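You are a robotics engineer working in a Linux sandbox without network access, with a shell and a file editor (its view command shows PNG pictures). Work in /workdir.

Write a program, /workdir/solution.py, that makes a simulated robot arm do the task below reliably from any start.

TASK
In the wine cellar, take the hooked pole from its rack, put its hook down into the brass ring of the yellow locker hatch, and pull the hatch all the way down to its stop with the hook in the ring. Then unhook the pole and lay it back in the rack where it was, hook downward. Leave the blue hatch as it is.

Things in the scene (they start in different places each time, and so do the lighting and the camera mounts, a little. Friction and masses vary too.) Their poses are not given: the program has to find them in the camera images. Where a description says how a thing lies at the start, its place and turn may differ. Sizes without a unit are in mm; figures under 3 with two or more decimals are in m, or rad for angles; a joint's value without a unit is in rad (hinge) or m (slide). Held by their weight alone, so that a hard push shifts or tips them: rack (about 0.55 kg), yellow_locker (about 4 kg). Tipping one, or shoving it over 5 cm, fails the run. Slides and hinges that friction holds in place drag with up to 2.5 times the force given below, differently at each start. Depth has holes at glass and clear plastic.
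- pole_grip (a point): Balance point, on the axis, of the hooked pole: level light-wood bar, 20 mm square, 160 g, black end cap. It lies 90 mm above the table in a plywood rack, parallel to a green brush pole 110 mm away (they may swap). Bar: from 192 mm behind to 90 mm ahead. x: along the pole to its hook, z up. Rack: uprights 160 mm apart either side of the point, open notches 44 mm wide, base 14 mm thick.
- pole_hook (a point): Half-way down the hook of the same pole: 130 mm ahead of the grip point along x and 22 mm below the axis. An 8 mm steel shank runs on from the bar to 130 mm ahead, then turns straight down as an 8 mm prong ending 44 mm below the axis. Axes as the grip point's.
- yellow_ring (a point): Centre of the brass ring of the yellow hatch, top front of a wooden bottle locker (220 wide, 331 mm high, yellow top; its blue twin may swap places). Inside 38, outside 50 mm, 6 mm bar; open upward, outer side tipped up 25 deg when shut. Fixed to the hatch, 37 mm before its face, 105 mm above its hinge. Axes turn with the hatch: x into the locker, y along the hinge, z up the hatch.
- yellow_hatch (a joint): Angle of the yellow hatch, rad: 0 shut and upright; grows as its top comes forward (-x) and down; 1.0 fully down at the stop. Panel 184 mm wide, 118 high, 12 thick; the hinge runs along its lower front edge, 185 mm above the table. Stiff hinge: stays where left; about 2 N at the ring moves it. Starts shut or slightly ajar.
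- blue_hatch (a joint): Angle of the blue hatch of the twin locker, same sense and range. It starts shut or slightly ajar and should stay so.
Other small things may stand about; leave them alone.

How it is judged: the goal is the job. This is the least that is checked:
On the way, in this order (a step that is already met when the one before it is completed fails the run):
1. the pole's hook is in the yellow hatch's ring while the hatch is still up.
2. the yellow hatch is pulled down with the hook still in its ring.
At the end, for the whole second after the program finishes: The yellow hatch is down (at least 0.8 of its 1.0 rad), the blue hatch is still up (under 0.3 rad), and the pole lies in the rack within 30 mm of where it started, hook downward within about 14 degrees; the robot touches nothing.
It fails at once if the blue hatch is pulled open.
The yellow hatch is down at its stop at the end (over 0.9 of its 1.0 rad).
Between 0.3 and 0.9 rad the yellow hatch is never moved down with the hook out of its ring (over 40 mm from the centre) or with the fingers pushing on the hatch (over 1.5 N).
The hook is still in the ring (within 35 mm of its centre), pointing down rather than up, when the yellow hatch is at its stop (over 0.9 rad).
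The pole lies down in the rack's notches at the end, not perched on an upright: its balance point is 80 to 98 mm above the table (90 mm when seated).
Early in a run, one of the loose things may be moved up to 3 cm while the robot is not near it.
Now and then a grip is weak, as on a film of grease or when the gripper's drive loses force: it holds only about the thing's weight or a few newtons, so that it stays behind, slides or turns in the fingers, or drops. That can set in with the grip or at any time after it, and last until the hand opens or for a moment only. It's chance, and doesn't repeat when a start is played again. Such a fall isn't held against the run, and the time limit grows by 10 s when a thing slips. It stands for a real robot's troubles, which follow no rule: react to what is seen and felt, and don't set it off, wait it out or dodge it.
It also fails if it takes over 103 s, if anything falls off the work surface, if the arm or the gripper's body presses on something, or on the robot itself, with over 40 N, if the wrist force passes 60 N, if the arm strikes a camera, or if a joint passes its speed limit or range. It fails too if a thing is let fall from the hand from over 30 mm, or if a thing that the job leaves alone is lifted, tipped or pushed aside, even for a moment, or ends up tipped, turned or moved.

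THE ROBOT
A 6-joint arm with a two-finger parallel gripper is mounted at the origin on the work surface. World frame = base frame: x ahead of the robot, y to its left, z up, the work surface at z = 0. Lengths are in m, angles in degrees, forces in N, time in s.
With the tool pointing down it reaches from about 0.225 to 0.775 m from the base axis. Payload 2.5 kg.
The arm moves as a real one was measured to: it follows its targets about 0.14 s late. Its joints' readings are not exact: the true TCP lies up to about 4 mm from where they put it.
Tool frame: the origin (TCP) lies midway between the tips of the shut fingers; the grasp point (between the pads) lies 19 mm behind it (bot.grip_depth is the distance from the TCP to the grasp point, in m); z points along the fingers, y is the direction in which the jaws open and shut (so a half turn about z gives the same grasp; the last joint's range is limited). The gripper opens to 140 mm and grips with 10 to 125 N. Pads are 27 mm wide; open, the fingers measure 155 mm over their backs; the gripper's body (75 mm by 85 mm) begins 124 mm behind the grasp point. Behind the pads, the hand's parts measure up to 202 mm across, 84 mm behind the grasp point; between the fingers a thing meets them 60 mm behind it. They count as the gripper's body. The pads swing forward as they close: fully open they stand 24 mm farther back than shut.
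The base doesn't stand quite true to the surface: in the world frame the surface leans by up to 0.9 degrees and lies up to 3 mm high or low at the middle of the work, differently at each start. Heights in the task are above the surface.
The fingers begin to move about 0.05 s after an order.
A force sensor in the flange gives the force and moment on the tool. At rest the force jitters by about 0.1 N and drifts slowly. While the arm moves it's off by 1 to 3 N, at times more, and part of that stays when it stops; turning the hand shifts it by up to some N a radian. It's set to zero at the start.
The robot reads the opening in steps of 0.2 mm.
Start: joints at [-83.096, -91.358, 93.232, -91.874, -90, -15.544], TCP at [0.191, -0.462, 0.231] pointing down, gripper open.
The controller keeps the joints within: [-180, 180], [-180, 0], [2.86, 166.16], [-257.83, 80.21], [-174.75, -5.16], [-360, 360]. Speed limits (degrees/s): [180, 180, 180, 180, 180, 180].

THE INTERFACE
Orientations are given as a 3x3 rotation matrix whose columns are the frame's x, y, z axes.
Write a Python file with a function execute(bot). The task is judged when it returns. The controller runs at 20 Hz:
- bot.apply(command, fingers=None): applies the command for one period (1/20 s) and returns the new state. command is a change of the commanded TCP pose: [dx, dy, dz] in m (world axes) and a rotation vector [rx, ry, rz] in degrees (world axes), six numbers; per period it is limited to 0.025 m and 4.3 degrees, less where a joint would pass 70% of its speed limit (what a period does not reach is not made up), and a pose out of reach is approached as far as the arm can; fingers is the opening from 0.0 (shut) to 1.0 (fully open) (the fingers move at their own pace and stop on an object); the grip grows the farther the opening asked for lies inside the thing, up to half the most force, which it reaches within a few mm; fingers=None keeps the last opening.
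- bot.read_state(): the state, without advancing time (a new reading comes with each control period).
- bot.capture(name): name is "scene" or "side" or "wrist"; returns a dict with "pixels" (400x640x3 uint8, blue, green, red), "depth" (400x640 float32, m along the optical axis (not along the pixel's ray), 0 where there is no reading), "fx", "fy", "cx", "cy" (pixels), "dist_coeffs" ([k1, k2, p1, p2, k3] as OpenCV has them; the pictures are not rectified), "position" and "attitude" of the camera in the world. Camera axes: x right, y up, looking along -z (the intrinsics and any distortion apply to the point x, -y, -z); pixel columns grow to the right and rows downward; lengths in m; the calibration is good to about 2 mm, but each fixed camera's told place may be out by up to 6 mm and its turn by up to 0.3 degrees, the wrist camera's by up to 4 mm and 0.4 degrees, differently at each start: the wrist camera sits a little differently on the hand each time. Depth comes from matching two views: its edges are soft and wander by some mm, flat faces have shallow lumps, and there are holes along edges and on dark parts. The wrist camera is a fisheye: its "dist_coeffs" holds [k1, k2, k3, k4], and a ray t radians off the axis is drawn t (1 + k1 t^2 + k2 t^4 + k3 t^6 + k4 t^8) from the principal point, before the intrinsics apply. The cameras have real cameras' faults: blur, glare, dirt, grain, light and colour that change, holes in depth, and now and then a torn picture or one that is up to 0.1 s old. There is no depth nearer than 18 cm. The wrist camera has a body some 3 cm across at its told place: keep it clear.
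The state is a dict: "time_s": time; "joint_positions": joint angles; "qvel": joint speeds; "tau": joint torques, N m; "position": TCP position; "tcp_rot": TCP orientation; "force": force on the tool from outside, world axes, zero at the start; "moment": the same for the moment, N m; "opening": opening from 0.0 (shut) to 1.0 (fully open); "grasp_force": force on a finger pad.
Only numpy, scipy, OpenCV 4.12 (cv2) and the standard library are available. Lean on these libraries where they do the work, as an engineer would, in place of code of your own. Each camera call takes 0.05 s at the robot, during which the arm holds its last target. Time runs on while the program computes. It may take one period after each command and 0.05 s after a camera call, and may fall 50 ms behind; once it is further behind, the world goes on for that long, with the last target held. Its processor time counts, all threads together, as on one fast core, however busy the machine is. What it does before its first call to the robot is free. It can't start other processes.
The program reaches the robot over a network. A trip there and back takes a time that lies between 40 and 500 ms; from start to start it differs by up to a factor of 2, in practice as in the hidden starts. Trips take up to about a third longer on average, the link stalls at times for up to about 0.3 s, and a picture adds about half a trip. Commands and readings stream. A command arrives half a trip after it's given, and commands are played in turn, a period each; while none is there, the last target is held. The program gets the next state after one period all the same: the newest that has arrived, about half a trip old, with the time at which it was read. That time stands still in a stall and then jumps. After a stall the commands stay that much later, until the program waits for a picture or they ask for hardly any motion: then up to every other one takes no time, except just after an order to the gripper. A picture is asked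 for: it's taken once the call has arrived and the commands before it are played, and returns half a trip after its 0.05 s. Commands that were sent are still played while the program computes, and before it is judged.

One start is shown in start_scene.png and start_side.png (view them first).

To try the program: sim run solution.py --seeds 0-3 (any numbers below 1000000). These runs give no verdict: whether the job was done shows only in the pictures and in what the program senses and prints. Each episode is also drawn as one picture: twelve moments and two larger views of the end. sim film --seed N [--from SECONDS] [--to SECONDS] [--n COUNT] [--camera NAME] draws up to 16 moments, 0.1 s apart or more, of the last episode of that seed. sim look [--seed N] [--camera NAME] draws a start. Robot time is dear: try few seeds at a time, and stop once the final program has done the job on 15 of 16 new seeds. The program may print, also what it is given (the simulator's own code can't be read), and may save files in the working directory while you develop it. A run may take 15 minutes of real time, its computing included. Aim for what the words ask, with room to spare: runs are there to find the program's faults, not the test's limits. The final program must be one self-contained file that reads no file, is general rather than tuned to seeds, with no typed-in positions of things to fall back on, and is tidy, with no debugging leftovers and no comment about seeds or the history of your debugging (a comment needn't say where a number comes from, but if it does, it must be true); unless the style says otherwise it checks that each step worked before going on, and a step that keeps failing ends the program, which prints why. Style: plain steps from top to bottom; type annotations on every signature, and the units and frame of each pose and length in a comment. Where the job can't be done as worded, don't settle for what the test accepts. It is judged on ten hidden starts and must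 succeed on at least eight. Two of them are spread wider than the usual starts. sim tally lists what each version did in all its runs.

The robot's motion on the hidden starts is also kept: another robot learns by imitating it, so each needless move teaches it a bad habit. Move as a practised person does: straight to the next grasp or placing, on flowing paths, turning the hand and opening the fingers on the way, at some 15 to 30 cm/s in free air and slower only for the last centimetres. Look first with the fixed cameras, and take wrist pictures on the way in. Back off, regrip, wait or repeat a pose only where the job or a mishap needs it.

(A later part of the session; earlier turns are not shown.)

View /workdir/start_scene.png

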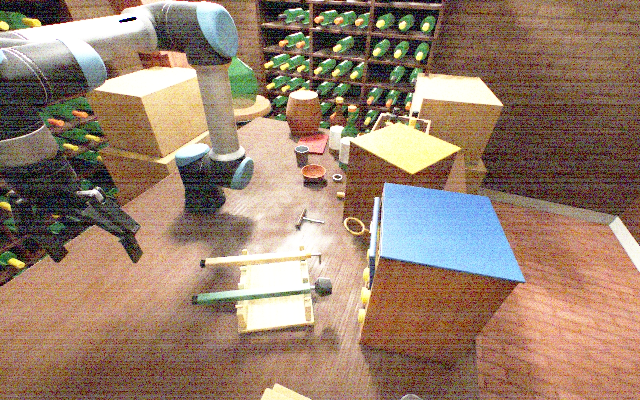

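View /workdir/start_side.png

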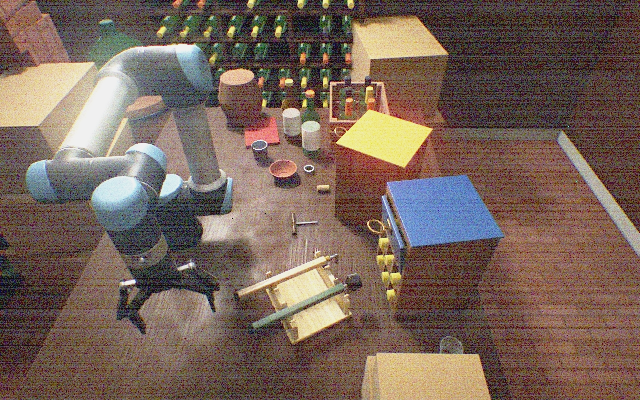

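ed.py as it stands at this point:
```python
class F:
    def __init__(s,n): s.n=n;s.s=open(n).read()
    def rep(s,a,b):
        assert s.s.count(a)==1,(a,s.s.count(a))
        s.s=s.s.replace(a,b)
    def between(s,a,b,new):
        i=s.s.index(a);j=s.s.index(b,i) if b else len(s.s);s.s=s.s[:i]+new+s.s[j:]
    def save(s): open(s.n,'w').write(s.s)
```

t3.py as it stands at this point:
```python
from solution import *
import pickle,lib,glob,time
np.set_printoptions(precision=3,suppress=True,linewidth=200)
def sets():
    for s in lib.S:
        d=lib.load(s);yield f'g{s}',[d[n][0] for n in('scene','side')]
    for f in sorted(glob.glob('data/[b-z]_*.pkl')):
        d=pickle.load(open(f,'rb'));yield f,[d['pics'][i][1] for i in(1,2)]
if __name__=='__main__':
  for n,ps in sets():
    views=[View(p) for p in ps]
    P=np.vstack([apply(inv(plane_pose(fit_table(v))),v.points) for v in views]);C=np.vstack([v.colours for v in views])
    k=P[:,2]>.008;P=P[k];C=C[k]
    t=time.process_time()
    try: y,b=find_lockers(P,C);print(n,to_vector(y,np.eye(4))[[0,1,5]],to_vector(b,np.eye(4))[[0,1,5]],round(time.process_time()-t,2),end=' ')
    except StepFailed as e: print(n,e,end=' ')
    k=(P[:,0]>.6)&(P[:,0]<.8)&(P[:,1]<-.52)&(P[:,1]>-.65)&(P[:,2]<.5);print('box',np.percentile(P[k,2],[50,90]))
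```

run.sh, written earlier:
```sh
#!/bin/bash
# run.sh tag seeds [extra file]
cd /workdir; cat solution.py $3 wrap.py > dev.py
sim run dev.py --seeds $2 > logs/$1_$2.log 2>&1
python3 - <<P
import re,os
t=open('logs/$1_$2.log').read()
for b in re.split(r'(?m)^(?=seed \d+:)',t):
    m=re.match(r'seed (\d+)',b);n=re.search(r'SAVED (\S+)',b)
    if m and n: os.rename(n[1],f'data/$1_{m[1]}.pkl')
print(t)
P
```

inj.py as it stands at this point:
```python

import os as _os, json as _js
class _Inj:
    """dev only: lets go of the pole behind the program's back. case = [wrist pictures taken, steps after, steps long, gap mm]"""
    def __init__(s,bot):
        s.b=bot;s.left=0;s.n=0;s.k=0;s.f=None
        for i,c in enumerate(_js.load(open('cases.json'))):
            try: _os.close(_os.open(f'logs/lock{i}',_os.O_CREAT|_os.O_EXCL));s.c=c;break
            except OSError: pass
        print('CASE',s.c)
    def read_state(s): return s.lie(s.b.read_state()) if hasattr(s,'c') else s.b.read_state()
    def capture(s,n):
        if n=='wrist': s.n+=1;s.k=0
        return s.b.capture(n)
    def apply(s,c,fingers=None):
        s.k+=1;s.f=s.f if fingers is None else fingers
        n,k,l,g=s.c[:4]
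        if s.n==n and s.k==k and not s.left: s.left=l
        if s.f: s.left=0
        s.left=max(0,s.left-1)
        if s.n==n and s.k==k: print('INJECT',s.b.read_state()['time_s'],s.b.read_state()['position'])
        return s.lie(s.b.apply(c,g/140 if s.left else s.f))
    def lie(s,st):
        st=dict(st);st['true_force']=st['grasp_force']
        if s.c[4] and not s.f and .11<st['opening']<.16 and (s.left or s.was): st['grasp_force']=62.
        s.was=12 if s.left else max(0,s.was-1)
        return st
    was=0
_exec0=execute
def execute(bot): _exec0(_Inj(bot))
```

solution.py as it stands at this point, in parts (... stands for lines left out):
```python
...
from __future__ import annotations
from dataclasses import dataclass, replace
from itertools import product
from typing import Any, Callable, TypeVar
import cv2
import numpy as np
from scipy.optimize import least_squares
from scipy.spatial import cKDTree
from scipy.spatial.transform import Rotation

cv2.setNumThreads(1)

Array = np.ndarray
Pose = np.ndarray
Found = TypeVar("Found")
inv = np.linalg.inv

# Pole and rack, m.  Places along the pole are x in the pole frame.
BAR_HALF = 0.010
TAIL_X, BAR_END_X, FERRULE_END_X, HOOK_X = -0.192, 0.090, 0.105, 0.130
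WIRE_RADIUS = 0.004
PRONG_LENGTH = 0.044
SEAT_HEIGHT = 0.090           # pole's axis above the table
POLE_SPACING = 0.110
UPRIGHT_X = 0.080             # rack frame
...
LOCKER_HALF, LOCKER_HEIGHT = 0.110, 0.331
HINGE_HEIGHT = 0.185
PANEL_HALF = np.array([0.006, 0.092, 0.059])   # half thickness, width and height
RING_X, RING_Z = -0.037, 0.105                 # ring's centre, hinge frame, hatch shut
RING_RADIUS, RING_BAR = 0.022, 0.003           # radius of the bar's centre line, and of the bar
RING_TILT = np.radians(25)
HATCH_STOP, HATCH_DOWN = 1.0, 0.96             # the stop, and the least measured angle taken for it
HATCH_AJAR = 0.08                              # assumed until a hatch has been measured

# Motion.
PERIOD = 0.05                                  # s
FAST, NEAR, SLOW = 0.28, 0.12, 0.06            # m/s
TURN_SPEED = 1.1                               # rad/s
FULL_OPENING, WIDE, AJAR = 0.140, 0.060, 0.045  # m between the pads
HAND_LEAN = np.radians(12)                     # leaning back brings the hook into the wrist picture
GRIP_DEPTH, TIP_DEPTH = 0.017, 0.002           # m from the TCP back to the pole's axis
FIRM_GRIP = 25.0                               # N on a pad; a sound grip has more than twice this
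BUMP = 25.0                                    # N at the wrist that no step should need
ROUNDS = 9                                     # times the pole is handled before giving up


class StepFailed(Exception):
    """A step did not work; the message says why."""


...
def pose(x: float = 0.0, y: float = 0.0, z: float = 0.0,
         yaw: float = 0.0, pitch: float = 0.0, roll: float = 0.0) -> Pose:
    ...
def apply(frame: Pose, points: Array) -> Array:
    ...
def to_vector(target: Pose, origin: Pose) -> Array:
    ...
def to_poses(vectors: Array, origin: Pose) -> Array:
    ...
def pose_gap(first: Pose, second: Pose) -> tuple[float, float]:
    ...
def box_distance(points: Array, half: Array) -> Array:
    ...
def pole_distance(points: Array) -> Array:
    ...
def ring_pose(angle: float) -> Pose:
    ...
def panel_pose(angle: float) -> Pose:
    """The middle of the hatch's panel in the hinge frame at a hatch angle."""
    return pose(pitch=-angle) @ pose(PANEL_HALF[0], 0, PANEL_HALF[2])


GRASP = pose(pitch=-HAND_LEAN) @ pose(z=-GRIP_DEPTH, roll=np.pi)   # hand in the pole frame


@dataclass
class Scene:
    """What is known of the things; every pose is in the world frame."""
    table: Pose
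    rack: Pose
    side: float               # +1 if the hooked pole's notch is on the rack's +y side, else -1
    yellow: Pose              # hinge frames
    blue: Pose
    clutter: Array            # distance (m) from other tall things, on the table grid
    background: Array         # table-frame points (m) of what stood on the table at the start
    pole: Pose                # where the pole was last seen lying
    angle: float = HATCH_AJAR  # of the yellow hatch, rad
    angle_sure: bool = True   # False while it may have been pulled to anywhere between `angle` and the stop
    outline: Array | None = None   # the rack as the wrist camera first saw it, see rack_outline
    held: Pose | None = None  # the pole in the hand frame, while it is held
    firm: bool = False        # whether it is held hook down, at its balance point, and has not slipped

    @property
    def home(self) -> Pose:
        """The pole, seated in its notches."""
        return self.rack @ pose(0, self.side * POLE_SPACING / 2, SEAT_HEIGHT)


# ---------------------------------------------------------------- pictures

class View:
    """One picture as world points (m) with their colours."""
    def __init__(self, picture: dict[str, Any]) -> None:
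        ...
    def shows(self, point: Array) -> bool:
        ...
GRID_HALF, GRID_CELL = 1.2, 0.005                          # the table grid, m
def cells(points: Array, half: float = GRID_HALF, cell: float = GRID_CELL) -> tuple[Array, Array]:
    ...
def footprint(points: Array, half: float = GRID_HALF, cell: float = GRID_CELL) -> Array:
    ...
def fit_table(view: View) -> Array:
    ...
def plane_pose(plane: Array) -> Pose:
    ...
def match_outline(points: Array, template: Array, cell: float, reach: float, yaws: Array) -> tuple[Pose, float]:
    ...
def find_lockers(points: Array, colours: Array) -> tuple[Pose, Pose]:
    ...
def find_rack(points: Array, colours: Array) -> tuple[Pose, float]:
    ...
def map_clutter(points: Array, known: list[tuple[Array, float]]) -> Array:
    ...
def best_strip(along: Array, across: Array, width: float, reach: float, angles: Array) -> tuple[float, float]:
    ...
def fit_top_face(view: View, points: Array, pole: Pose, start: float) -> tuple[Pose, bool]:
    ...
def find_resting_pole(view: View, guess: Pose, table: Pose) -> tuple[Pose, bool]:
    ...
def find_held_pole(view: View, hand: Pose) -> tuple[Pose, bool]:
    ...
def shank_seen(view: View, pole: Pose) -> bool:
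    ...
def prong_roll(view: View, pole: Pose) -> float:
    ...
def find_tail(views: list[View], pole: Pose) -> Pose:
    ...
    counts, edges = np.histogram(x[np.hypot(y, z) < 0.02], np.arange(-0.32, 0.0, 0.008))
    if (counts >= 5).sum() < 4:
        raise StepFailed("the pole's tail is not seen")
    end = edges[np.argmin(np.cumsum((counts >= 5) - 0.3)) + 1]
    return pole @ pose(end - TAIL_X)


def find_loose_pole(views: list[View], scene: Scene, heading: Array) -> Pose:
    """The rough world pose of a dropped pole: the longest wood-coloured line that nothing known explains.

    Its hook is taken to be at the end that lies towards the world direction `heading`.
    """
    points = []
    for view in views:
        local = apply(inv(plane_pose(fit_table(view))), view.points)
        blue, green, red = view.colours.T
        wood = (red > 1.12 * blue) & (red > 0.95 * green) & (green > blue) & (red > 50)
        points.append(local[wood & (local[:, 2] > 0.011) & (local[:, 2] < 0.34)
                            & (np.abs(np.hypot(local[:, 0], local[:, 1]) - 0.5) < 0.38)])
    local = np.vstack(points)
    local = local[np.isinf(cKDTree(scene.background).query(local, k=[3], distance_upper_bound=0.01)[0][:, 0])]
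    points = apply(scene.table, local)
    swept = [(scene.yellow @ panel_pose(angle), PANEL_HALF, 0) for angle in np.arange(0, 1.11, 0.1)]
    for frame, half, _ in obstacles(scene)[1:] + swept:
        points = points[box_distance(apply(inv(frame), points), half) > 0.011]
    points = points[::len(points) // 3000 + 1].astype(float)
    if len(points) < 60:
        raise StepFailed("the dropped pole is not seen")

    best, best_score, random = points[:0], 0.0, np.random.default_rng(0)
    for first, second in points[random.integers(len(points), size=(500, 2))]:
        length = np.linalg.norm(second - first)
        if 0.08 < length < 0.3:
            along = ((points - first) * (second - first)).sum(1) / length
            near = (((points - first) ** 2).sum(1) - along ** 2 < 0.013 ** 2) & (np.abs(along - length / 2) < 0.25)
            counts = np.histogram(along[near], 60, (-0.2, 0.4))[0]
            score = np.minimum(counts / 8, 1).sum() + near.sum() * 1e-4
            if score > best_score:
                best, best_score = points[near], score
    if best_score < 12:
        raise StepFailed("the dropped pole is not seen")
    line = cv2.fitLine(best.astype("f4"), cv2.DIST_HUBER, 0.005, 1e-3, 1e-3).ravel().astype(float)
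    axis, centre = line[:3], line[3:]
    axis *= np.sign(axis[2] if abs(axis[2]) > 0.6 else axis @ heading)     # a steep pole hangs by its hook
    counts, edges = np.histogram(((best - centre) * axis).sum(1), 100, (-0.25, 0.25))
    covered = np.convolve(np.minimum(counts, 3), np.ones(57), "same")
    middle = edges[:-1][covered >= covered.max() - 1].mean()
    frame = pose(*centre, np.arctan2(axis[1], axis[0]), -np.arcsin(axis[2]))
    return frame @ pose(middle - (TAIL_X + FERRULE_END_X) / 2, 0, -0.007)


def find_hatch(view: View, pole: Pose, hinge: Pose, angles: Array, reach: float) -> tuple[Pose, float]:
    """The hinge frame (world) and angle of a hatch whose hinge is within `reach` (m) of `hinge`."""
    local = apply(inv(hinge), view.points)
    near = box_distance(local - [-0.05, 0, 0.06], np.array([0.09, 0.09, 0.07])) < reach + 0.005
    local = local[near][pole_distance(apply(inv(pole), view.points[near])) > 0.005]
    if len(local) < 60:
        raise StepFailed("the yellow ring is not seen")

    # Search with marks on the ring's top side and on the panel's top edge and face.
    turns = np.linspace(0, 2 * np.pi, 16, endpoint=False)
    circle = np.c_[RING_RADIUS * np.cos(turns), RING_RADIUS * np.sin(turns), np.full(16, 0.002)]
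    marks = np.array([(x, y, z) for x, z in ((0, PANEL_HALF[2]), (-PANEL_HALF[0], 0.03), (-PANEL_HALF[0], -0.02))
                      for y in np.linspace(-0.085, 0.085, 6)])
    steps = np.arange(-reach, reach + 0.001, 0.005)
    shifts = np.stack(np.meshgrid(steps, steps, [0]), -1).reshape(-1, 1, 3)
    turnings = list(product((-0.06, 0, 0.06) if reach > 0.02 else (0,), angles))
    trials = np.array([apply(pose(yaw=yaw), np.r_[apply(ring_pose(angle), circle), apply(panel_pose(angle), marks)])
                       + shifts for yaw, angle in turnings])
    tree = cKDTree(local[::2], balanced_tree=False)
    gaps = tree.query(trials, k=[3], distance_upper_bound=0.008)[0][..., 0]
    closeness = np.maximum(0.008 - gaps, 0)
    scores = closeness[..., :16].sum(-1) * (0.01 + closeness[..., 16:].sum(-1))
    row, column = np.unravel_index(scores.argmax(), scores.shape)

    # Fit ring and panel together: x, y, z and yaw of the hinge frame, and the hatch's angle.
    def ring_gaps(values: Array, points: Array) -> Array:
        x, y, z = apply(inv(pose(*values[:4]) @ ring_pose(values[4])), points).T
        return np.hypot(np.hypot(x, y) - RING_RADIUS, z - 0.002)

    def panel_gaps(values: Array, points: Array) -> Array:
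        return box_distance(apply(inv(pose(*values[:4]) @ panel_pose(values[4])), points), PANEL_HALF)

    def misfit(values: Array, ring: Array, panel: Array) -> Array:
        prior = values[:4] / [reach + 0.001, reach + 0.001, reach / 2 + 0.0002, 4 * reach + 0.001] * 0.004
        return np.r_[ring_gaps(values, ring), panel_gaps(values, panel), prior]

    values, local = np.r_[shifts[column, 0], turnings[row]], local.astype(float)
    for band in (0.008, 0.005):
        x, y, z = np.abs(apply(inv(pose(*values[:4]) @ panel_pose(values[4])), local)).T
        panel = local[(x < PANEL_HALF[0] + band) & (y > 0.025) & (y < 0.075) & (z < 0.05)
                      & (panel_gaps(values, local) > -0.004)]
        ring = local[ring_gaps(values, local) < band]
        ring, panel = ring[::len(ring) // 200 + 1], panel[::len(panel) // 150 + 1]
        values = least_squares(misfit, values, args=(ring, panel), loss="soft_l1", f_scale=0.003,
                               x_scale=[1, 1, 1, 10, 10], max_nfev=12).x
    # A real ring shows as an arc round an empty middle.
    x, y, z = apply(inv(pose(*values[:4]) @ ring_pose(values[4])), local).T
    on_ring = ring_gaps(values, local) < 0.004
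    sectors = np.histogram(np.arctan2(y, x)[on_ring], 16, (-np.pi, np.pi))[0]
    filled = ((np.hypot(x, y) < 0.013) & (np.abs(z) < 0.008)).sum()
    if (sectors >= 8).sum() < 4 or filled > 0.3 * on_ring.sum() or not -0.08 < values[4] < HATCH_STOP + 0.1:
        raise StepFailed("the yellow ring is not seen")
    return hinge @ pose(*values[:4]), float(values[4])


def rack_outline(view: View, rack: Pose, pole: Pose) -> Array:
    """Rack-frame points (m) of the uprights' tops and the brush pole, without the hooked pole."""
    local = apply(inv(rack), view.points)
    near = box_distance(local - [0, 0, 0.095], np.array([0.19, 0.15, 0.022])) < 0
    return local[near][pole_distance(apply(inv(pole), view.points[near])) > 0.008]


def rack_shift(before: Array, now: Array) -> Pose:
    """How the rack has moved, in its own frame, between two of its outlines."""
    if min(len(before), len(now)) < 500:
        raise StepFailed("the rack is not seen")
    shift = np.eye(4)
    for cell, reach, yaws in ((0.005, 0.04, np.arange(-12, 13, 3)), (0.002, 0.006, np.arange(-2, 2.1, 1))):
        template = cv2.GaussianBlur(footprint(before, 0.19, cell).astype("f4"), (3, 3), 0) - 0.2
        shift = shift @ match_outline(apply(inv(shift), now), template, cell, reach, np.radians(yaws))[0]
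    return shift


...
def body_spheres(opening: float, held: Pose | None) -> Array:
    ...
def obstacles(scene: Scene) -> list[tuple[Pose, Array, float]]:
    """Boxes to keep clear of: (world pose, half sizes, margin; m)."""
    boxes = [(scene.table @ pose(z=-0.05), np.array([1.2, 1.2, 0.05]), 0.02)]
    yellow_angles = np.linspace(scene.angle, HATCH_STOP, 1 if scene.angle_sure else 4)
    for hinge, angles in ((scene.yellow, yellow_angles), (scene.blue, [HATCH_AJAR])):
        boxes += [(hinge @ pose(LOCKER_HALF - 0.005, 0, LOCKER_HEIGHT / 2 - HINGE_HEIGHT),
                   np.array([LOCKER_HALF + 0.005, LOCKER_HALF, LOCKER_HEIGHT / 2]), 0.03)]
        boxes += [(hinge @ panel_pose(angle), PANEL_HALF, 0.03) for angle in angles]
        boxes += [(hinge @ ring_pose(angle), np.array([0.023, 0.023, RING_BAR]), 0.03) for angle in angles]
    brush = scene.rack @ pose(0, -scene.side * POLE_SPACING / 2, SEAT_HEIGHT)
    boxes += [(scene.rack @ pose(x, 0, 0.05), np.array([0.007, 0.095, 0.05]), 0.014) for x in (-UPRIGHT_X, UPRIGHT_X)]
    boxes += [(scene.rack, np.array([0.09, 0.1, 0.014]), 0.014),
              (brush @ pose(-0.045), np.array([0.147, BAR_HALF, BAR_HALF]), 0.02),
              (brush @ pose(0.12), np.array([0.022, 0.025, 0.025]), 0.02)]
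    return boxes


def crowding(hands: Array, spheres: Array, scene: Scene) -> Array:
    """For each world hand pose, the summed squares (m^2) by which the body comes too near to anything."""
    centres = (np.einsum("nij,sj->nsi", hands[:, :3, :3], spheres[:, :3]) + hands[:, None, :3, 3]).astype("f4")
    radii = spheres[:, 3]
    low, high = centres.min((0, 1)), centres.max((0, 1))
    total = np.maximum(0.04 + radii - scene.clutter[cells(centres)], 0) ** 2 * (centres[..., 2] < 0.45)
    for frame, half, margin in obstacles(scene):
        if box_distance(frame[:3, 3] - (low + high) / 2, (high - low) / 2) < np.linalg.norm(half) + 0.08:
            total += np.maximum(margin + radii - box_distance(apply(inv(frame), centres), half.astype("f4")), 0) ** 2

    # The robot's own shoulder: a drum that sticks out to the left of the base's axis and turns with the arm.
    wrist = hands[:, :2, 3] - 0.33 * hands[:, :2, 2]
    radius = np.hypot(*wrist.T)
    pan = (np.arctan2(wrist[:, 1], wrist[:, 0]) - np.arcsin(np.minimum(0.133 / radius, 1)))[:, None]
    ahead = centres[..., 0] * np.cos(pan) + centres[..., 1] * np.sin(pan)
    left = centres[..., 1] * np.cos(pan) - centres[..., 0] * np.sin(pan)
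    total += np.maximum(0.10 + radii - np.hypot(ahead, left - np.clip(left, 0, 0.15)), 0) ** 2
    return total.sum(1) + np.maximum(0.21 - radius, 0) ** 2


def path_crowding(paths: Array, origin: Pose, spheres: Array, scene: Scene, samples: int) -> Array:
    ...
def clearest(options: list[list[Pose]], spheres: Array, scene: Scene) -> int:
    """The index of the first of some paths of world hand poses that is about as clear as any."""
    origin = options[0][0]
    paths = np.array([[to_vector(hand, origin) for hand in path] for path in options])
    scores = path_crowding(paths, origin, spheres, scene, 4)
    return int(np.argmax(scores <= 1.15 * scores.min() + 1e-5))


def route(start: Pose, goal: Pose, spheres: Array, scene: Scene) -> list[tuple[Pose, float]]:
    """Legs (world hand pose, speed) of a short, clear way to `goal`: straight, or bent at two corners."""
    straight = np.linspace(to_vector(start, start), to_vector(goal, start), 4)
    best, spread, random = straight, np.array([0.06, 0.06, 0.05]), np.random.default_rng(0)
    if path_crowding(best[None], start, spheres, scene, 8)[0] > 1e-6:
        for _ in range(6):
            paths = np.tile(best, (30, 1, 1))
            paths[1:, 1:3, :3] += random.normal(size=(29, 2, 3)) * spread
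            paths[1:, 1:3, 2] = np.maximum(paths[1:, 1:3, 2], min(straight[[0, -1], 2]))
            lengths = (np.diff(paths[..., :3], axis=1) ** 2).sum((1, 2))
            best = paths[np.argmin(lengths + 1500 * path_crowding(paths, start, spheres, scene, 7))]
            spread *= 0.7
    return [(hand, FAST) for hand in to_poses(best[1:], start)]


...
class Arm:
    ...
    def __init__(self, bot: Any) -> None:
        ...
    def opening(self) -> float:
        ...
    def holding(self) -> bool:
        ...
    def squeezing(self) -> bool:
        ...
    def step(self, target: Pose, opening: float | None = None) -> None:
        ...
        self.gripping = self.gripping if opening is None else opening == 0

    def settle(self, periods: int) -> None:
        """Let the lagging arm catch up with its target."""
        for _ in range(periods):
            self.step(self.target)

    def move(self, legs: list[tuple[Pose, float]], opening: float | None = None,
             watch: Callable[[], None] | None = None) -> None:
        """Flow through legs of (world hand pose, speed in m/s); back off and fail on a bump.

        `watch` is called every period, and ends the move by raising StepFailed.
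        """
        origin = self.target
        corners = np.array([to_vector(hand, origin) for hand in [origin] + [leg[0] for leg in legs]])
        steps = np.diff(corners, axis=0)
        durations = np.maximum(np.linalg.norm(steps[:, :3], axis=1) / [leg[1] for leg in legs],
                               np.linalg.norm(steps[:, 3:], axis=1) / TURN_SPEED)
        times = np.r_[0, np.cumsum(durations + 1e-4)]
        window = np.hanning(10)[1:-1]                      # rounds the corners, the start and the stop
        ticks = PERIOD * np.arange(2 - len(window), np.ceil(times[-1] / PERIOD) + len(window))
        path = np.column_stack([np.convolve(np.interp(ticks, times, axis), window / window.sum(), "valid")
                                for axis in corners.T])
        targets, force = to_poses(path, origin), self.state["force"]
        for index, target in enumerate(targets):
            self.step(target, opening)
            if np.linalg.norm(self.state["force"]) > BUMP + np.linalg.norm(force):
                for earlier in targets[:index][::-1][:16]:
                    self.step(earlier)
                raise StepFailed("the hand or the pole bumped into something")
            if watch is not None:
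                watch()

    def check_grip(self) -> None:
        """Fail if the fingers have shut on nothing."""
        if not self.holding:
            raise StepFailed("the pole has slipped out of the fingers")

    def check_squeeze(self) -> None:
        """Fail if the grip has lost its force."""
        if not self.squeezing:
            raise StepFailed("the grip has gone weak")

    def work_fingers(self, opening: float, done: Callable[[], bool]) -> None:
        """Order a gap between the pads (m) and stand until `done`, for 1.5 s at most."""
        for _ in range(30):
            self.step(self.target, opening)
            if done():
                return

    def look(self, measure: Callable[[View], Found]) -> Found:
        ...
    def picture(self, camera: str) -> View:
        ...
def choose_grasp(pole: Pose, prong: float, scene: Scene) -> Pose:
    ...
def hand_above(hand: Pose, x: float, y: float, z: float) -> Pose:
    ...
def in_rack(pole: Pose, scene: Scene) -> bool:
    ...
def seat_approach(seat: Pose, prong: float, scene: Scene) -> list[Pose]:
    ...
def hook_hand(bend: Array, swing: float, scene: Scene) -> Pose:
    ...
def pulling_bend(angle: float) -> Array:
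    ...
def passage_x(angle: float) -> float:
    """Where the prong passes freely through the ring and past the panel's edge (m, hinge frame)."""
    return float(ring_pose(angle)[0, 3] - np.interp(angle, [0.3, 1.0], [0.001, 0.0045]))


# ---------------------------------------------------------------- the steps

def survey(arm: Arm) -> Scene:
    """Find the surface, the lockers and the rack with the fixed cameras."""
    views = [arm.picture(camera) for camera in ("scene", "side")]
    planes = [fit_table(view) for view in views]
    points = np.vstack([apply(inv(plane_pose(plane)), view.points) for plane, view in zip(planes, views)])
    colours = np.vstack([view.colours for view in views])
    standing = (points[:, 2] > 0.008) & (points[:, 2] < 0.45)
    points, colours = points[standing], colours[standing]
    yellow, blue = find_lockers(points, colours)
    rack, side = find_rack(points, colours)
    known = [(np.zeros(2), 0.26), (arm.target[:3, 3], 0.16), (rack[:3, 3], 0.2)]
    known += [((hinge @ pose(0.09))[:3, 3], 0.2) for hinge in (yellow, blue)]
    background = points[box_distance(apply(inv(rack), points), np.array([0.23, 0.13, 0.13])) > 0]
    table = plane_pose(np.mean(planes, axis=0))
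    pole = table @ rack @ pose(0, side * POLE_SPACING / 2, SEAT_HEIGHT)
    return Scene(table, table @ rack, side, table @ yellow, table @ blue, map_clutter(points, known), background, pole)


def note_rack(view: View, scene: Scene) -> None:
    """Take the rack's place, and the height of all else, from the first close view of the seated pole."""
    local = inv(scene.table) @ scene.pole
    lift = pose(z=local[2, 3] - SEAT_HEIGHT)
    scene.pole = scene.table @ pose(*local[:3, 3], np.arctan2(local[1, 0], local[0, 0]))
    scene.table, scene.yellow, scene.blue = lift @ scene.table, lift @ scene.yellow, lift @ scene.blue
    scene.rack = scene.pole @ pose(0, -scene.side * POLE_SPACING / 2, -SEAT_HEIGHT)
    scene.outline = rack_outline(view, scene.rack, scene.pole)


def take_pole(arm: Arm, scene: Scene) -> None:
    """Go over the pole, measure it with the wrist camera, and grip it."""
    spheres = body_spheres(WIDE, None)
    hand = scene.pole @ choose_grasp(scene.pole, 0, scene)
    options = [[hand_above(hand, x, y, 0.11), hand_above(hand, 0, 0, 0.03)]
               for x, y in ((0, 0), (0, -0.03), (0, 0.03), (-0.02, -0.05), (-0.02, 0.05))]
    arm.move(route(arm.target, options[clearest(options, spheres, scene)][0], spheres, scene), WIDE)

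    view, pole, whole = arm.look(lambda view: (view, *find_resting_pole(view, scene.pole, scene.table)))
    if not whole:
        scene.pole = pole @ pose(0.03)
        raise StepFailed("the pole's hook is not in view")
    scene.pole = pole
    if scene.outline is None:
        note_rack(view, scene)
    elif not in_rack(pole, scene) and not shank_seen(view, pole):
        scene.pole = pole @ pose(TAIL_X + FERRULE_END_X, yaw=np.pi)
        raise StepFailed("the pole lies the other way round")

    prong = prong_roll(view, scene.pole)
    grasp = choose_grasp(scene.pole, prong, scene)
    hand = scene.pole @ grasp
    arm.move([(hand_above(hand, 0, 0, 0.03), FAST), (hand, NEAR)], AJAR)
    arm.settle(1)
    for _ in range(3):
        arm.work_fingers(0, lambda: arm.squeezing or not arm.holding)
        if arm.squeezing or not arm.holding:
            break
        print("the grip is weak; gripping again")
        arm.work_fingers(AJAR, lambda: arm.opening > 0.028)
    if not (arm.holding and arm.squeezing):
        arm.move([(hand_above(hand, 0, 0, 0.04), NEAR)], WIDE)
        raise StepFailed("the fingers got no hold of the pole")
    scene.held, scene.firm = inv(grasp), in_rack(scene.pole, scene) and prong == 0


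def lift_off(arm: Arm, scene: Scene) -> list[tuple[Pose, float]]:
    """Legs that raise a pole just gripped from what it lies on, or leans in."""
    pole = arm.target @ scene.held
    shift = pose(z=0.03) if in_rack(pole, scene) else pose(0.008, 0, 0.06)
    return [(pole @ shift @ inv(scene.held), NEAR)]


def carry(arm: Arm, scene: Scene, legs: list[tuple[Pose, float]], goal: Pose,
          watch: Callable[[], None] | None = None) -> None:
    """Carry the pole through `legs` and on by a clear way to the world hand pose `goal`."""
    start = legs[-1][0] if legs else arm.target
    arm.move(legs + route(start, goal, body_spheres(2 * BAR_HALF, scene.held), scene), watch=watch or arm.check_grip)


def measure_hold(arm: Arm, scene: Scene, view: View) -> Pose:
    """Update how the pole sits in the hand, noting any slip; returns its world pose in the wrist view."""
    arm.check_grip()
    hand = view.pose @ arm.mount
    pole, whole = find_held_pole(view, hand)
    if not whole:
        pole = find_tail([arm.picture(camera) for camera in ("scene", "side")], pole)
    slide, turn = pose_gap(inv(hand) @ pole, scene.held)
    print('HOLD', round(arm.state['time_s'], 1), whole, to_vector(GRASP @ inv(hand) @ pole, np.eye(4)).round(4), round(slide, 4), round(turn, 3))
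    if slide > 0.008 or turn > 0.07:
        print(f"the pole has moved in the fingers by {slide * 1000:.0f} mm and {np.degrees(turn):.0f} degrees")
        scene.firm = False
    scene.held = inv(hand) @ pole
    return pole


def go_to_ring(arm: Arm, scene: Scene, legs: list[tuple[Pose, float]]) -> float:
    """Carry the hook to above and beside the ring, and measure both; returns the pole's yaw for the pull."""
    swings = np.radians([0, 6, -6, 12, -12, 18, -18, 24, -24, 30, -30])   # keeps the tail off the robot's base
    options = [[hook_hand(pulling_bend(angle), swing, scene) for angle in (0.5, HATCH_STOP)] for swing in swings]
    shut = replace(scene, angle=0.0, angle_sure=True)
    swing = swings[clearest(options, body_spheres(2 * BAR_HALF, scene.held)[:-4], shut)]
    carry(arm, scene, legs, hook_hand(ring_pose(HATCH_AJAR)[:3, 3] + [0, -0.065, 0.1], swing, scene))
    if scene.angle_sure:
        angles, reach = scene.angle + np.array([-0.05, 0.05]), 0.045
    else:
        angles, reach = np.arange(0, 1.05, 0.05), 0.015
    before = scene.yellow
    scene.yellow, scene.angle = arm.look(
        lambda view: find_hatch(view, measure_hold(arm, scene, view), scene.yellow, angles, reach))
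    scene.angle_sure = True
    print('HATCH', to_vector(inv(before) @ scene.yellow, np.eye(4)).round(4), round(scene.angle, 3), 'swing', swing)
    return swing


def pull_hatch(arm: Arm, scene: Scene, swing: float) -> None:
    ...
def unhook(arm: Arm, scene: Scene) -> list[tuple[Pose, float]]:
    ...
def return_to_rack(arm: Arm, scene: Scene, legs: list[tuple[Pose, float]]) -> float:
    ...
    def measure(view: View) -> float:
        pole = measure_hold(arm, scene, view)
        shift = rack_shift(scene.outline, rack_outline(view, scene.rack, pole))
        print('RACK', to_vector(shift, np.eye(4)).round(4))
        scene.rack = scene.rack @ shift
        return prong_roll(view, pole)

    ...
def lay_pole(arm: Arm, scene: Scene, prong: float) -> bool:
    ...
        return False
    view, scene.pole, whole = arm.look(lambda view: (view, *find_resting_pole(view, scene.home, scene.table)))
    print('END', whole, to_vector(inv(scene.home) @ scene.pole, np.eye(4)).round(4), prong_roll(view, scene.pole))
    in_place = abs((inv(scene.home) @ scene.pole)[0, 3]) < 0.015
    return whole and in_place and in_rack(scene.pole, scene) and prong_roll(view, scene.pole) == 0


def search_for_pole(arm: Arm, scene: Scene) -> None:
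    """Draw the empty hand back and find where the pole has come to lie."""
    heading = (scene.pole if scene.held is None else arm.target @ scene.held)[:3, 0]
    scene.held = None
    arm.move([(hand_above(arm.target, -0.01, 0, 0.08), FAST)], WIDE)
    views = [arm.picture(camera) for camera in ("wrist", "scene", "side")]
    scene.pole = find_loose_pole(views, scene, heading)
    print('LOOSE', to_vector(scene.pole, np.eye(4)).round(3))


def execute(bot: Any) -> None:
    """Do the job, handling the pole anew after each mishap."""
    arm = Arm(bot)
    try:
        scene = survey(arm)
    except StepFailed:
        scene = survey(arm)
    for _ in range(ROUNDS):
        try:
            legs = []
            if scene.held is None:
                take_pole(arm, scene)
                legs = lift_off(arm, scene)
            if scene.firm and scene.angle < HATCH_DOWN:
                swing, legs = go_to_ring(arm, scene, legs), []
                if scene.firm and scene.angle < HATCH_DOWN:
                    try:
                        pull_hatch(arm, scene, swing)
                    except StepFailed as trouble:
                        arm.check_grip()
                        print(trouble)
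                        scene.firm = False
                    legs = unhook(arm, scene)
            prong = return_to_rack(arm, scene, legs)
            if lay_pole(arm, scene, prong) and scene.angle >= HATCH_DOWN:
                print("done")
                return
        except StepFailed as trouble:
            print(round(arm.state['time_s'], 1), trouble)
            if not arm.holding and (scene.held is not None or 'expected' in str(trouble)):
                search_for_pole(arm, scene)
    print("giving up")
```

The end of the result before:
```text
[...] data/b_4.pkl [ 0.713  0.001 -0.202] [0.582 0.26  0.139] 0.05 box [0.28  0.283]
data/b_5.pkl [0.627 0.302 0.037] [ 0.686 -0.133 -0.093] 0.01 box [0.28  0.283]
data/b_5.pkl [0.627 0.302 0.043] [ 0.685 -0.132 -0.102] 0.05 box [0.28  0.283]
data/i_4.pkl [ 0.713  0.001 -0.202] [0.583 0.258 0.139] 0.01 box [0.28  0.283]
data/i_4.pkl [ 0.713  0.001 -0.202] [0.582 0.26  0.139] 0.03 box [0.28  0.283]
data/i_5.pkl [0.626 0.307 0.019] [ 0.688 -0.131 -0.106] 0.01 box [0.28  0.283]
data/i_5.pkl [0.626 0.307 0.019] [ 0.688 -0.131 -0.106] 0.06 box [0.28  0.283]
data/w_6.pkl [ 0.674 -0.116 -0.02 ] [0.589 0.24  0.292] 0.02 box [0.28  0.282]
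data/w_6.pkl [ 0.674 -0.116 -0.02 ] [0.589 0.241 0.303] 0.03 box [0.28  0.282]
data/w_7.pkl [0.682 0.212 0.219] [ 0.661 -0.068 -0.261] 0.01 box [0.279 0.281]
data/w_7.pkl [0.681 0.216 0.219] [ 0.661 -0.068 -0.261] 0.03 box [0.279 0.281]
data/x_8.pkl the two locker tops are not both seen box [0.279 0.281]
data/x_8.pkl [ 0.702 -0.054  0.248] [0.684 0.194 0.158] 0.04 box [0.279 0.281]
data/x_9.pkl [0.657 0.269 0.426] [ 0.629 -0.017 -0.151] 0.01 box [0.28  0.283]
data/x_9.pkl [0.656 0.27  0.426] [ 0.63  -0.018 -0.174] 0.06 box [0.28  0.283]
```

```bash
cd /workdir; python3 - <<'E'
from ed import F
f=F('solution.py')
f.between("@dataclass","    @property\n    def home",'''@dataclass
class Scene:
    """What is known of the things; poses are in the world frame unless noted."""
    table: Pose
    rack: Pose
    side: float                    # +1 if the hooked pole's notches are on the rack's +y side, else -1
    yellow: Pose                   # the hinge frames
    blue: Pose
    clutter: Array                 # distance (m) from other tall things, on the table grid
    background: Array              # table-frame points (m) of what stood on the table at the start
    pole: Pose                     # where the pole was last seen lying
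    pole_sure: bool = True         # whether it can be expected to lie there still
    angle: float = HATCH_AJAR      # of the yellow hatch, rad
    angle_sure: bool = True        # False while the hatch may be anywhere between `angle` and its stop
    yellow_margin: float = FAR_MARGIN   # m to keep from the yellow locker
    outline: Array | None = None   # the rack as the wrist camera first saw it, see rack_outline
    held: Pose | None = None       # the pole in the hand frame, while it is held
    firm: bool = False             # whether it was taken from the rack hook down, and has not slipped since
    hooked: bool = False           # whether its prong may be in the ring

''')
f.rep("FULL_OPENING, WIDE, AJAR = 0.140, 0.060, 0.045  # m between the pads","FULL_OPENING, OPEN = 0.140, 0.048              # m between the pads")
f.s=f.s.replace("WIDE","OPEN").replace("(AJAR","(OPEN").replace(", AJAR)",", OPEN)").replace("else AJAR","else OPEN")
f.rep("ROUNDS = 9                                     # times the pole is handled before giving up",
"FAR_MARGIN, NEAR_MARGIN = 0.045, 0.03          # m to keep from a locker seen from afar, and from close by\nROUNDS, TRIES = 12, 3                          # give up after so many rounds, or the same trouble so often running")
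f.between("    for hinge, angles in ((scene.yellow","    brush = ",'''    for hinge, angles, margin in ((scene.yellow, yellow_angles, scene.yellow_margin),
                                  (scene.blue, [HATCH_AJAR], FAR_MARGIN)):
        boxes += [(hinge @ pose(LOCKER_HALF - 0.005, 0, LOCKER_HEIGHT / 2 - HINGE_HEIGHT),
                   np.array([LOCKER_HALF + 0.005, LOCKER_HALF, LOCKER_HEIGHT / 2]), margin)]
        boxes += [(hinge @ panel_pose(angle), PANEL_HALF, margin) for angle in angles]
        boxes += [(hinge @ ring_pose(angle), np.array([0.023, 0.023, RING_BAR]), margin) for angle in angles]
''')
f.rep("np.linalg.norm(half) + 0.08","np.linalg.norm(half) + 0.09")
f.rep('''Found = TypeVar("Found")\n''','''Legs = list[tuple[Pose, float]]                # a path: world hand poses, each with the speed (m/s) to reach it at\nFound = TypeVar("Found")\n''')
f.s=f.s.replace("-> list[tuple[Pose, float]]","-> Legs").replace("legs: list[tuple[Pose, float]]","legs: Legs")
f.between("    def check_squeeze","    def work_fingers","")
f.rep("def rack_outline",'''def rough_angle(points: Array, hinge: Pose) -> float | None:
    """A hatch's angle (rad) from distant points in its hinge frame's parent; None if its panel is hidden."""
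    local = apply(inv(hinge), points)
    local = local[(np.abs(local[:, 1]) < 0.08) & (np.abs(np.hypot(local[:, 0], local[:, 2]) - 0.09) < 0.025)]
    angles = np.arange(0, 1.15, 0.05)
    counts = [(box_distance(apply(inv(panel_pose(angle)), local) - [0.005, 0, 0], PANEL_HALF) < 0).sum()
              for angle in angles]
    return float(angles[np.argmax(counts)]) if max(counts) > 200 else None


def rack_outline''')
f.between("def survey(","def note_rack",'''def look_round(arm: Arm) -> tuple[Pose, Array, Array]:
    """From both fixed cameras: the table frame (world), and table-frame points (m) and colours of things."""
    views = [arm.picture(camera) for camera in FIXED_CAMERAS]
    planes = [fit_table(view) for view in views]
    points = np.vstack([apply(inv(plane_pose(plane)), view.points) for plane, view in zip(planes, views)])
    standing = (points[:, 2] > 0.008) & (points[:, 2] < 0.45)
    return plane_pose(np.mean(planes, axis=0)), points[standing], np.vstack([view.colours for view in views])[standing]


def survey(arm: Arm) -> Scene:
    """Find the surface, the lockers and the rack with the fixed cameras."""
    table, points, colours = look_round(arm)
    yellow, blue = find_lockers(points, colours)
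    rack, side = find_rack(points, colours)
    known = [(np.zeros(2), 0.26), (arm.target[:3, 3], 0.16), (rack[:3, 3], 0.2)]
    known += [((hinge @ pose(0.09))[:3, 3], 0.2) for hinge in (yellow, blue)]
    background = points[box_distance(apply(inv(rack), points), np.array([0.23, 0.13, 0.13])) > 0]
    pole = table @ rack @ pose(0, side * POLE_SPACING / 2, SEAT_HEIGHT)
    return Scene(table, table @ rack, side, table @ yellow, table @ blue, map_clutter(points, known), background, pole)


''')
f.rep("PERIOD = 0.05 ","FIXED_CAMERAS = (\"scene\", \"side\")\nPERIOD = 0.05 ")
f.rep("# Motion.\n","# Robot.\n")
f.between("def take_pole",None,'''def search_for_pole(arm: Arm, scene: Scene) -> None:
    """Draw the empty hand back and find where the pole has come to lie."""
    heading = (scene.pole if scene.held is None else arm.target @ scene.held)[:3, 0]
    if scene.held is not None or arm.target[2, 3] < 0.25:
        arm.move([(hand_above(arm.target, -0.01, 0, 0.08), FAST)], OPEN)
    scene.held, scene.hooked = None, False
    if scene.outline is None:                              # not touched yet, so it is the rack that has moved
        fresh = survey(arm)
        scene.rack, scene.side, scene.pole = fresh.rack, fresh.side, fresh.pole
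    else:
        scene.pole = find_loose_pole([arm.picture(camera) for camera in ("wrist", *FIXED_CAMERAS)], scene, heading)
    scene.pole_sure = True


def look_at_pole(arm: Arm, scene: Scene) -> tuple[View, bool]:
    """Measure the lying pole with the wrist camera; returns the view and whether the hook's end is in it."""
    scene.pole_sure = False
    view, scene.pole, whole = arm.look(lambda view: (view, *find_resting_pole(view, scene.pole, scene.table)))
    scene.pole_sure = True
    return view, whole


def take_pole(arm: Arm, scene: Scene) -> Legs:
    """Go over the pole, measure it and grip it; returns the legs that lift it off."""
    spheres = body_spheres(OPEN, None)
    hand = scene.pole @ choose_grasp(scene.pole, 0, scene)
    options = [[hand_above(hand, x, y, 0.11), hand_above(hand, 0, 0, 0.03)]
               for x, y in ((0, 0), (0, -0.03), (0, 0.03), (-0.02, -0.05), (-0.02, 0.05))]
    arm.move(route(arm.target, options[clearest(options, spheres, scene)][0], spheres, scene), OPEN)

    view, whole = look_at_pole(arm, scene)
    if not whole:
        scene.pole = scene.pole @ pose(0.03)
        raise StepFailed("the pole's hook is not in view")
    if scene.outline is None:
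        note_rack(view, scene)
    seated = in_rack(scene.pole, scene)
    if not seated and not shank_seen(view, scene.pole):
        scene.pole = scene.pole @ pose(TAIL_X + FERRULE_END_X, yaw=np.pi)
        raise StepFailed("the pole's hook is not at the end where it was looked for")

    prong = prong_roll(view, scene.pole)
    grasp = choose_grasp(scene.pole, prong, scene)
    hand = scene.pole @ grasp
    arm.move([(hand_above(hand, 0, 0, 0.03), FAST), (hand, NEAR)])
    arm.settle(1)
    arm.work_fingers(0, lambda: arm.squeezing or not arm.holding)
    if arm.holding and not arm.squeezing:
        print("the grip is weak; gripping again")
        arm.work_fingers(OPEN, lambda: arm.opening > 0.028)
        arm.work_fingers(0, lambda: arm.squeezing or not arm.holding)
    if not (arm.holding and arm.squeezing):
        arm.work_fingers(OPEN, lambda: arm.opening > 0.028)
        arm.move([(hand_above(hand, 0, 0, 0.04), NEAR)])
        raise StepFailed("the fingers got no hold of the pole")
    scene.held, scene.firm, scene.pole_sure = inv(grasp), seated and prong == 0, False

    lift = pose(z=0.03) if seated else pose(0.008, 0, 0.06)    # pole frame; the latter frees a hook in a ring
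    return [(scene.pole @ lift @ grasp, NEAR)]


def carry(arm: Arm, scene: Scene, legs: Legs, goal: Pose) -> None:
    """Carry the pole through `legs`, and on by a clear way to the world hand pose `goal`."""
    start = legs[-1][0] if legs else arm.target
    arm.move(legs + route(start, goal, body_spheres(2 * BAR_HALF, scene.held), scene), watch=arm.check_grip)


def measure_hold(arm: Arm, scene: Scene, view: View) -> Pose:
    """Update how the pole sits in the hand, noting any slip; returns its world pose in the wrist view."""
    arm.check_grip()
    hand = view.pose @ arm.mount
    pole, whole = find_held_pole(view, hand)
    if not whole:
        pole = find_tail([arm.picture(camera) for camera in FIXED_CAMERAS], pole)
    slide, turn = pose_gap(inv(hand) @ pole, scene.held)
    if scene.firm and (slide > 0.009 or turn > 0.07 or not arm.squeezing):
        print(f"the grip is weak: the pole has moved in it by {slide * 1000:.0f} mm, {np.degrees(turn):.0f} degrees")
        scene.firm = False
    scene.held = inv(hand) @ pole
    return pole


def go_to_ring(arm: Arm, scene: Scene, legs: Legs) -> float:
    """Carry the hook to above and beside the ring and measure both; returns the pole's yaw (rad) for the pull."""
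    swings = np.radians([0, 6, -6, 12, -12, 18, -18, 24, -24, 30, -30])   # to keep the tail off the robot's base
    options = [[hook_hand(pulling_bend(angle), swing, scene) for angle in (0.5, HATCH_STOP)] for swing in swings]
    behind_hook = body_spheres(2 * BAR_HALF, scene.held)[:-5]
    swing = swings[clearest(options, behind_hook, replace(scene, angle=0.0, angle_sure=True))]
    carry(arm, scene, legs, hook_hand(ring_pose(HATCH_AJAR)[:3, 3] + [0, -0.065, 0.1], swing, scene))

    if scene.angle_sure:
        angles, reach = scene.angle + np.array([-0.05, 0.05]), 0.045
    else:
        angles, reach = np.arange(0, 1.05, 0.05), 0.015
    try:
        scene.yellow, scene.angle = arm.look(
            lambda view: find_hatch(view, measure_hold(arm, scene, view), scene.yellow, angles, reach))
    except StepFailed:
        arm.check_grip()
        _, points, colours = look_round(arm)               # the locker may have been moved
        scene.yellow, scene.blue = (scene.table @ hinge for hinge in find_lockers(points, colours))
        scene.angle, scene.angle_sure = HATCH_AJAR, not scene.angle_sure
        raise
    scene.angle_sure, scene.yellow_margin = True, NEAR_MARGIN
    return swing


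def pull_hatch(arm: Arm, scene: Scene, swing: float) -> None:
    """Lower the hook into the ring, follow the ring's arc down to the stop, and see that it got there."""
    def watch_grip() -> None:
        if not arm.squeezing:
            scene.firm = False
            raise StepFailed("the grip has given way during the pull")

    entry = np.array([passage_x(scene.angle), 0, pulling_bend(scene.angle)[2]])   # hinge frame, as are all bends
    bends = [(entry + [0, 0, 0.06], FAST), (entry + [0, 0, 0.003], NEAR)]
    bends += [(pulling_bend(angle), 0.09) for angle in np.arange(scene.angle, 0.93, 0.05)]
    for press in (0.003, 0.007):                           # m past the stop; the pole gives in the pads
        bends += [(pulling_bend(HATCH_STOP) - [0, 0, press], 0.03)]
        scene.hooked, scene.angle_sure = True, False
        arm.move([(hook_hand(bend, swing, scene), speed) for bend, speed in bends], watch=watch_grip)
        _, scene.angle = arm.look(lambda view: find_hatch(
            view, measure_hold(arm, scene, view), scene.yellow, np.arange(0, 1.05, 0.04), 0))
        scene.angle_sure, bends = True, []
        if not (scene.firm and 0.88 < scene.angle < HATCH_DOWN):
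            break
    print(f"the yellow hatch is at {scene.angle:.2f} rad")


def unhook(arm: Arm, scene: Scene) -> Legs:
    """The legs that draw the prong out of the ring; a pole that has slipped is drawn out now and measured anew."""
    pole = arm.target @ scene.held
    bend = (inv(scene.yellow) @ pole @ pose(HOOK_X))[:3, 3]   # hinge frame
    angle = min(np.linspace(0, HATCH_STOP, 51), key=lambda angle: np.linalg.norm(pulling_bend(angle) - bend))
    ease = np.clip(passage_x(angle) - bend[0], -0.003, 0.01)
    shifts = ((ease, 0.008, SLOW), (ease, 0.035, NEAR), (ease - 0.003, 0.056, NEAR), (-0.02, 0.08, FAST))
    legs = [(pole @ pose(x, 0, z) @ inv(scene.held), speed) for x, z, speed in shifts]   # shifts: pole frame
    scene.hooked = False
    if scene.firm:
        return legs
    arm.move(legs, watch=arm.check_grip)
    arm.look(lambda view: measure_hold(arm, scene, view))
    return []


def return_to_rack(arm: Arm, scene: Scene, legs: Legs) -> float:
    """Carry the pole to above its notches and measure it and the rack; returns its prong's roll (rad)."""
    def measure(view: View) -> float:
        pole = measure_hold(arm, scene, view)
        scene.rack = scene.rack @ rack_shift(scene.outline, rack_outline(view, scene.rack, pole))
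        return prong_roll(view, pole)

    carry(arm, scene, legs, seat_approach(scene.home, 0, scene)[0])
    return arm.look(measure)


def lay_pole(arm: Arm, scene: Scene, prong: float) -> bool:
    """Set the pole into its notches, let go and back off; returns whether it is seen there, hook downward."""
    gap = 0.002 if scene.firm or prong else 0.004          # m left to drop: the arm is too stiff to press it home
    above, near, seat = seat_approach(scene.home @ pose(0.002, 0, gap), prong, scene)
    turning = [(above, FAST)] if pose_gap(above, arm.target)[1] > 0.1 else []
    arm.move(turning + [(near, NEAR), (seat, SLOW)], watch=arm.check_grip)
    arm.settle(2)
    arm.work_fingers(0.036 if prong else OPEN, lambda: arm.opening > 0.028)
    scene.held, scene.pole, scene.pole_sure = None, scene.home, True
    arm.move([(seat @ pose(z=-0.03), NEAR), (above @ pose(z=-0.01), FAST)])
    if prong:
        return False
    view, whole = look_at_pole(arm, scene)
    in_place = abs((inv(scene.home) @ scene.pole)[0, 3]) < 0.015
    return whole and in_place and in_rack(scene.pole, scene) and prong_roll(view, scene.pole) == 0


def hatch_stayed_down(arm: Arm, scene: Scene) -> bool:
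    """Check with the fixed cameras that unhooking has not lifted the hatch again."""
    _, points, colours = look_round(arm)
    try:
        angle = rough_angle(points, find_lockers(points, colours)[0])
    except StepFailed:
        angle = None
    if angle is None:
        print("the arm hides the hatch; going by the wrist camera's last sight of it")
    elif angle < 0.82:
        scene.angle, scene.angle_sure = angle, False
    return scene.angle >= HATCH_DOWN


def work_round(arm: Arm, scene: Scene) -> bool:
    """Do what is left of the job, up to laying the pole back; returns whether all is then done."""
    # 1. Take the pole; or, after a mishap, see how it sits in the hand and get it out of the ring.
    if arm.holding:
        arm.look(lambda view: measure_hold(arm, scene, view))
        legs = unhook(arm, scene) if scene.hooked else []
    else:
        if not scene.pole_sure:
            search_for_pole(arm, scene)
        legs = take_pole(arm, scene)

    # 2. Pull the hatch down.  A pole that has slipped or fallen goes back to the rack first, for a new grip.
    if scene.firm and scene.angle < HATCH_DOWN:
        swing, legs = go_to_ring(arm, scene, legs), []
        if scene.firm and scene.angle < HATCH_DOWN:
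            pull_hatch(arm, scene, swing)
            legs = unhook(arm, scene)

    # 3. Lay the pole back, and check the outcome.
    prong = return_to_rack(arm, scene, legs)
    return lay_pole(arm, scene, prong) and scene.angle >= HATCH_DOWN and hatch_stayed_down(arm, scene)


def execute(bot: Any) -> None:
    """Do the job in one round, or in more after a mishap."""
    arm, scene = Arm(bot), None
    troubles = []
    for _ in range(ROUNDS):
        try:
            scene = scene or survey(arm)
            if work_round(arm, scene):
                print("done: the yellow hatch is down and the pole is back in its rack")
                return
            troubles.append("the job is not complete with the pole laid down")
        except StepFailed as trouble:
            troubles.append(str(trouble))
        print(f"{arm.state['time_s']:.1f} s: {troubles[-1]}")
        if troubles[-TRIES:] == [troubles[-1]] * TRIES:
            break
    print(f"giving up: {troubles[-1]}")
''')
f.rep("ROUNDS, TRIES = 12, 3 ","ROUNDS, TRIES = 12, 4 ")
f.save()
f=F('inj.py')
f.rep("st['true_force']=st['grasp_force']\n","st['true_force']=st['grasp_force']\n        s.z=s.z+1 if st['grasp_force']<.05 else 0\n        if s.z>4 and s.left>50: s.left=0;s.was=0\n")
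f.rep("    was=0","    was=0;z=0")
f.save()
E
cat >> wrap.py <<'E'
def _spy(name,show):
    g=globals();fn=g[name]
    def w(*a,**k):
        r=fn(*a,**k);print(' ',name,*show(r,*a));return r
    g[name]=w
_v=lambda T:np.r_[T[:3,3]*1e3,np.degrees(to_vector(T,np.eye(4))[3:])].round(1).tolist()
_spy('measure_hold',lambda r,arm,sc,v:(round(arm.state['time_s'],1),_v(GRASP@sc.held),round(arm.state['grasp_force'])))
_spy('find_hatch',lambda r,v,p,h,*a:(_v(inv(h)@r[0]),round(r[1],3)))
_spy('look_at_pole',lambda r,arm,sc:(r[1],_v(inv(sc.home)@sc.pole),'prong',round(prong_roll(r[0],sc.pole),1)))
_spy('find_loose_pole',lambda r,*a:(_v(r),))
_spy('find_tail',lambda r,v,p:(_v(inv(p)@r),))
_spy('rack_shift',lambda r,*a:(_v(r),))
_spy('rough_angle',lambda r,*a:(r,))
_spy('go_to_ring',lambda r,arm,sc,l:('swing',round(r,2),_v(sc.yellow)))
E
python3 - <<'E'
from t3 import *
for f,i in(('a_11',[6]),('i_5',[5,6]),('i_4',[6,7]),('b_1',[1,2]),('b_5',[1,2])):
    d=pickle.load(open(f'data/{f}.pkl','rb'));views=[View(d['pics'][k][1]) for k in i]
    P=np.vstack([apply(inv(plane_pose(fit_table(v))),v.points) for v in views]);C=np.vstack([v.colours for v in views])
    print(f,[d['pics'][k][0] for k in i],rough_angle(P,find_lockers(P,C)[0]))
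E
echo '[[3,15,9999,20.05,1],[3,15,9999,19.96,1]]' > cases.json; rm -f logs/lock*; time ./run.sh y 9,8 inj.py
```

```text
a_11 ['6side14.8'] 1.0
i_5 ['5scene9.9', '6side10.7'] None
i_4 ['6scene12.2', '7side12.7'] 0.35000000000000003
b_1 ['1scene1.5', '2side2.2'] None
b_5 ['1scene1.2', '2side1.8'] None
seed 9: ran (26.67 s, 1.06 s of it while the program computed)
  peaks (forces smoothed over 0.04 s; joint_speed as a share of its limit): {'wrist_N': 5.26, 'joint_speed': 0.69}
  printed:
    CASE [3, 15, 9999, 19.96, 1]
      look_at_pole True [4.0, -3.8, 6.0, 0.0, -0.2, 0.5] prong 0.0
      measure_hold 8.5 [0.0, -0.8, -0.8, -0.0, -0.2, -0.1] 61
      find_hatch [1.3, -6.1, -0.4, -0.0, 0.0, 1.2] 0.072
      go_to_ring swing 0.0 [661.9, 264.8, 186.5, 0.1, 0.6, 25.6]
    INJECT 9.425 [0.51738925 0.17093529 0.3594139 ]
    10.3 s: the grip has given way during the pull
    11.3 s: the pole has slipped out of the fingers
      find_loose_pole [585.0, 216.7, 153.7, 10.7, -79.0, 12.8]
      look_at_pole False [339.5, 378.6, 76.1, -4.8, -80.6, -4.6] prong 0.0
    15.1 s: the pole's hook is not in view
      look_at_pole True [343.6, 378.2, 97.2, -4.8, -81.0, -4.7] prong 0.0
    21.9 s: the pole is not seen
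    23.0 s: the pole is not seen
    24.1 s: the pole is not seen
    25.2 s: the pole is not seen
    giving up: the pole is not seen
    SAVED data/r1799223105321664432.pkl real 368 pics 20
seed 8: ran (25.96 s, 1.55 s of it while the program computed)
  peaks (forces smoothed over 0.04 s; joint_speed as a share of its limit): {'wrist_N': 6.41, 'joint_speed': 0.6}
  printed:
    CASE [3, 15, 9999, 20.05, 1]
      look_at_pole True [-7.5, -0.1, -0.2, -0.0, 0.0, 0.9] prong 0.0
      measure_hold 8.3 [-0.5, 2.0, -0.6, 0.0, 0.0, -0.1] 63
      find_hatch [12.7, 5.8, 0.2, -0.0, -0.0, 1.0] 0.069
      go_to_ring swing 0.0 [713.8, -45.7, 185.8, -0.1, 0.3, 15.6]
    INJECT 9.2417 [ 0.55237283 -0.12501337  0.36056922]
    10.0 s: the grip has given way during the pull
    11.0 s: the pole has slipped out of the fingers
      find_loose_pole [620.6, -75.8, 138.0, 2.5, -75.9, 3.3]
      look_at_pole False [223.5, 349.7, 81.8, 1.5, -77.4, 1.5] prong 0.0
    14.7 s: the pole's hook is not in view
      look_at_pole True [226.8, 349.2, 97.5, 1.2, -77.2, 1.8] prong 0.0
    21.2 s: the pole is not seen
    22.3 s: the pole is not seen
    23.4 s: the pole is not seen
    24.4 s: the pole is not seen
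    giving up: the pole is not seen
    SAVED data/r1799223094743727474.pkl real 358 pics 20
seed 8 drawn, picture: /workdir/pics/film_34_8.png
seed 9 drawn, picture: /workdir/pics/film_34_9.png
2 run


real	11m24.370s
user	0m0.086s
sys	0m0.022s
```

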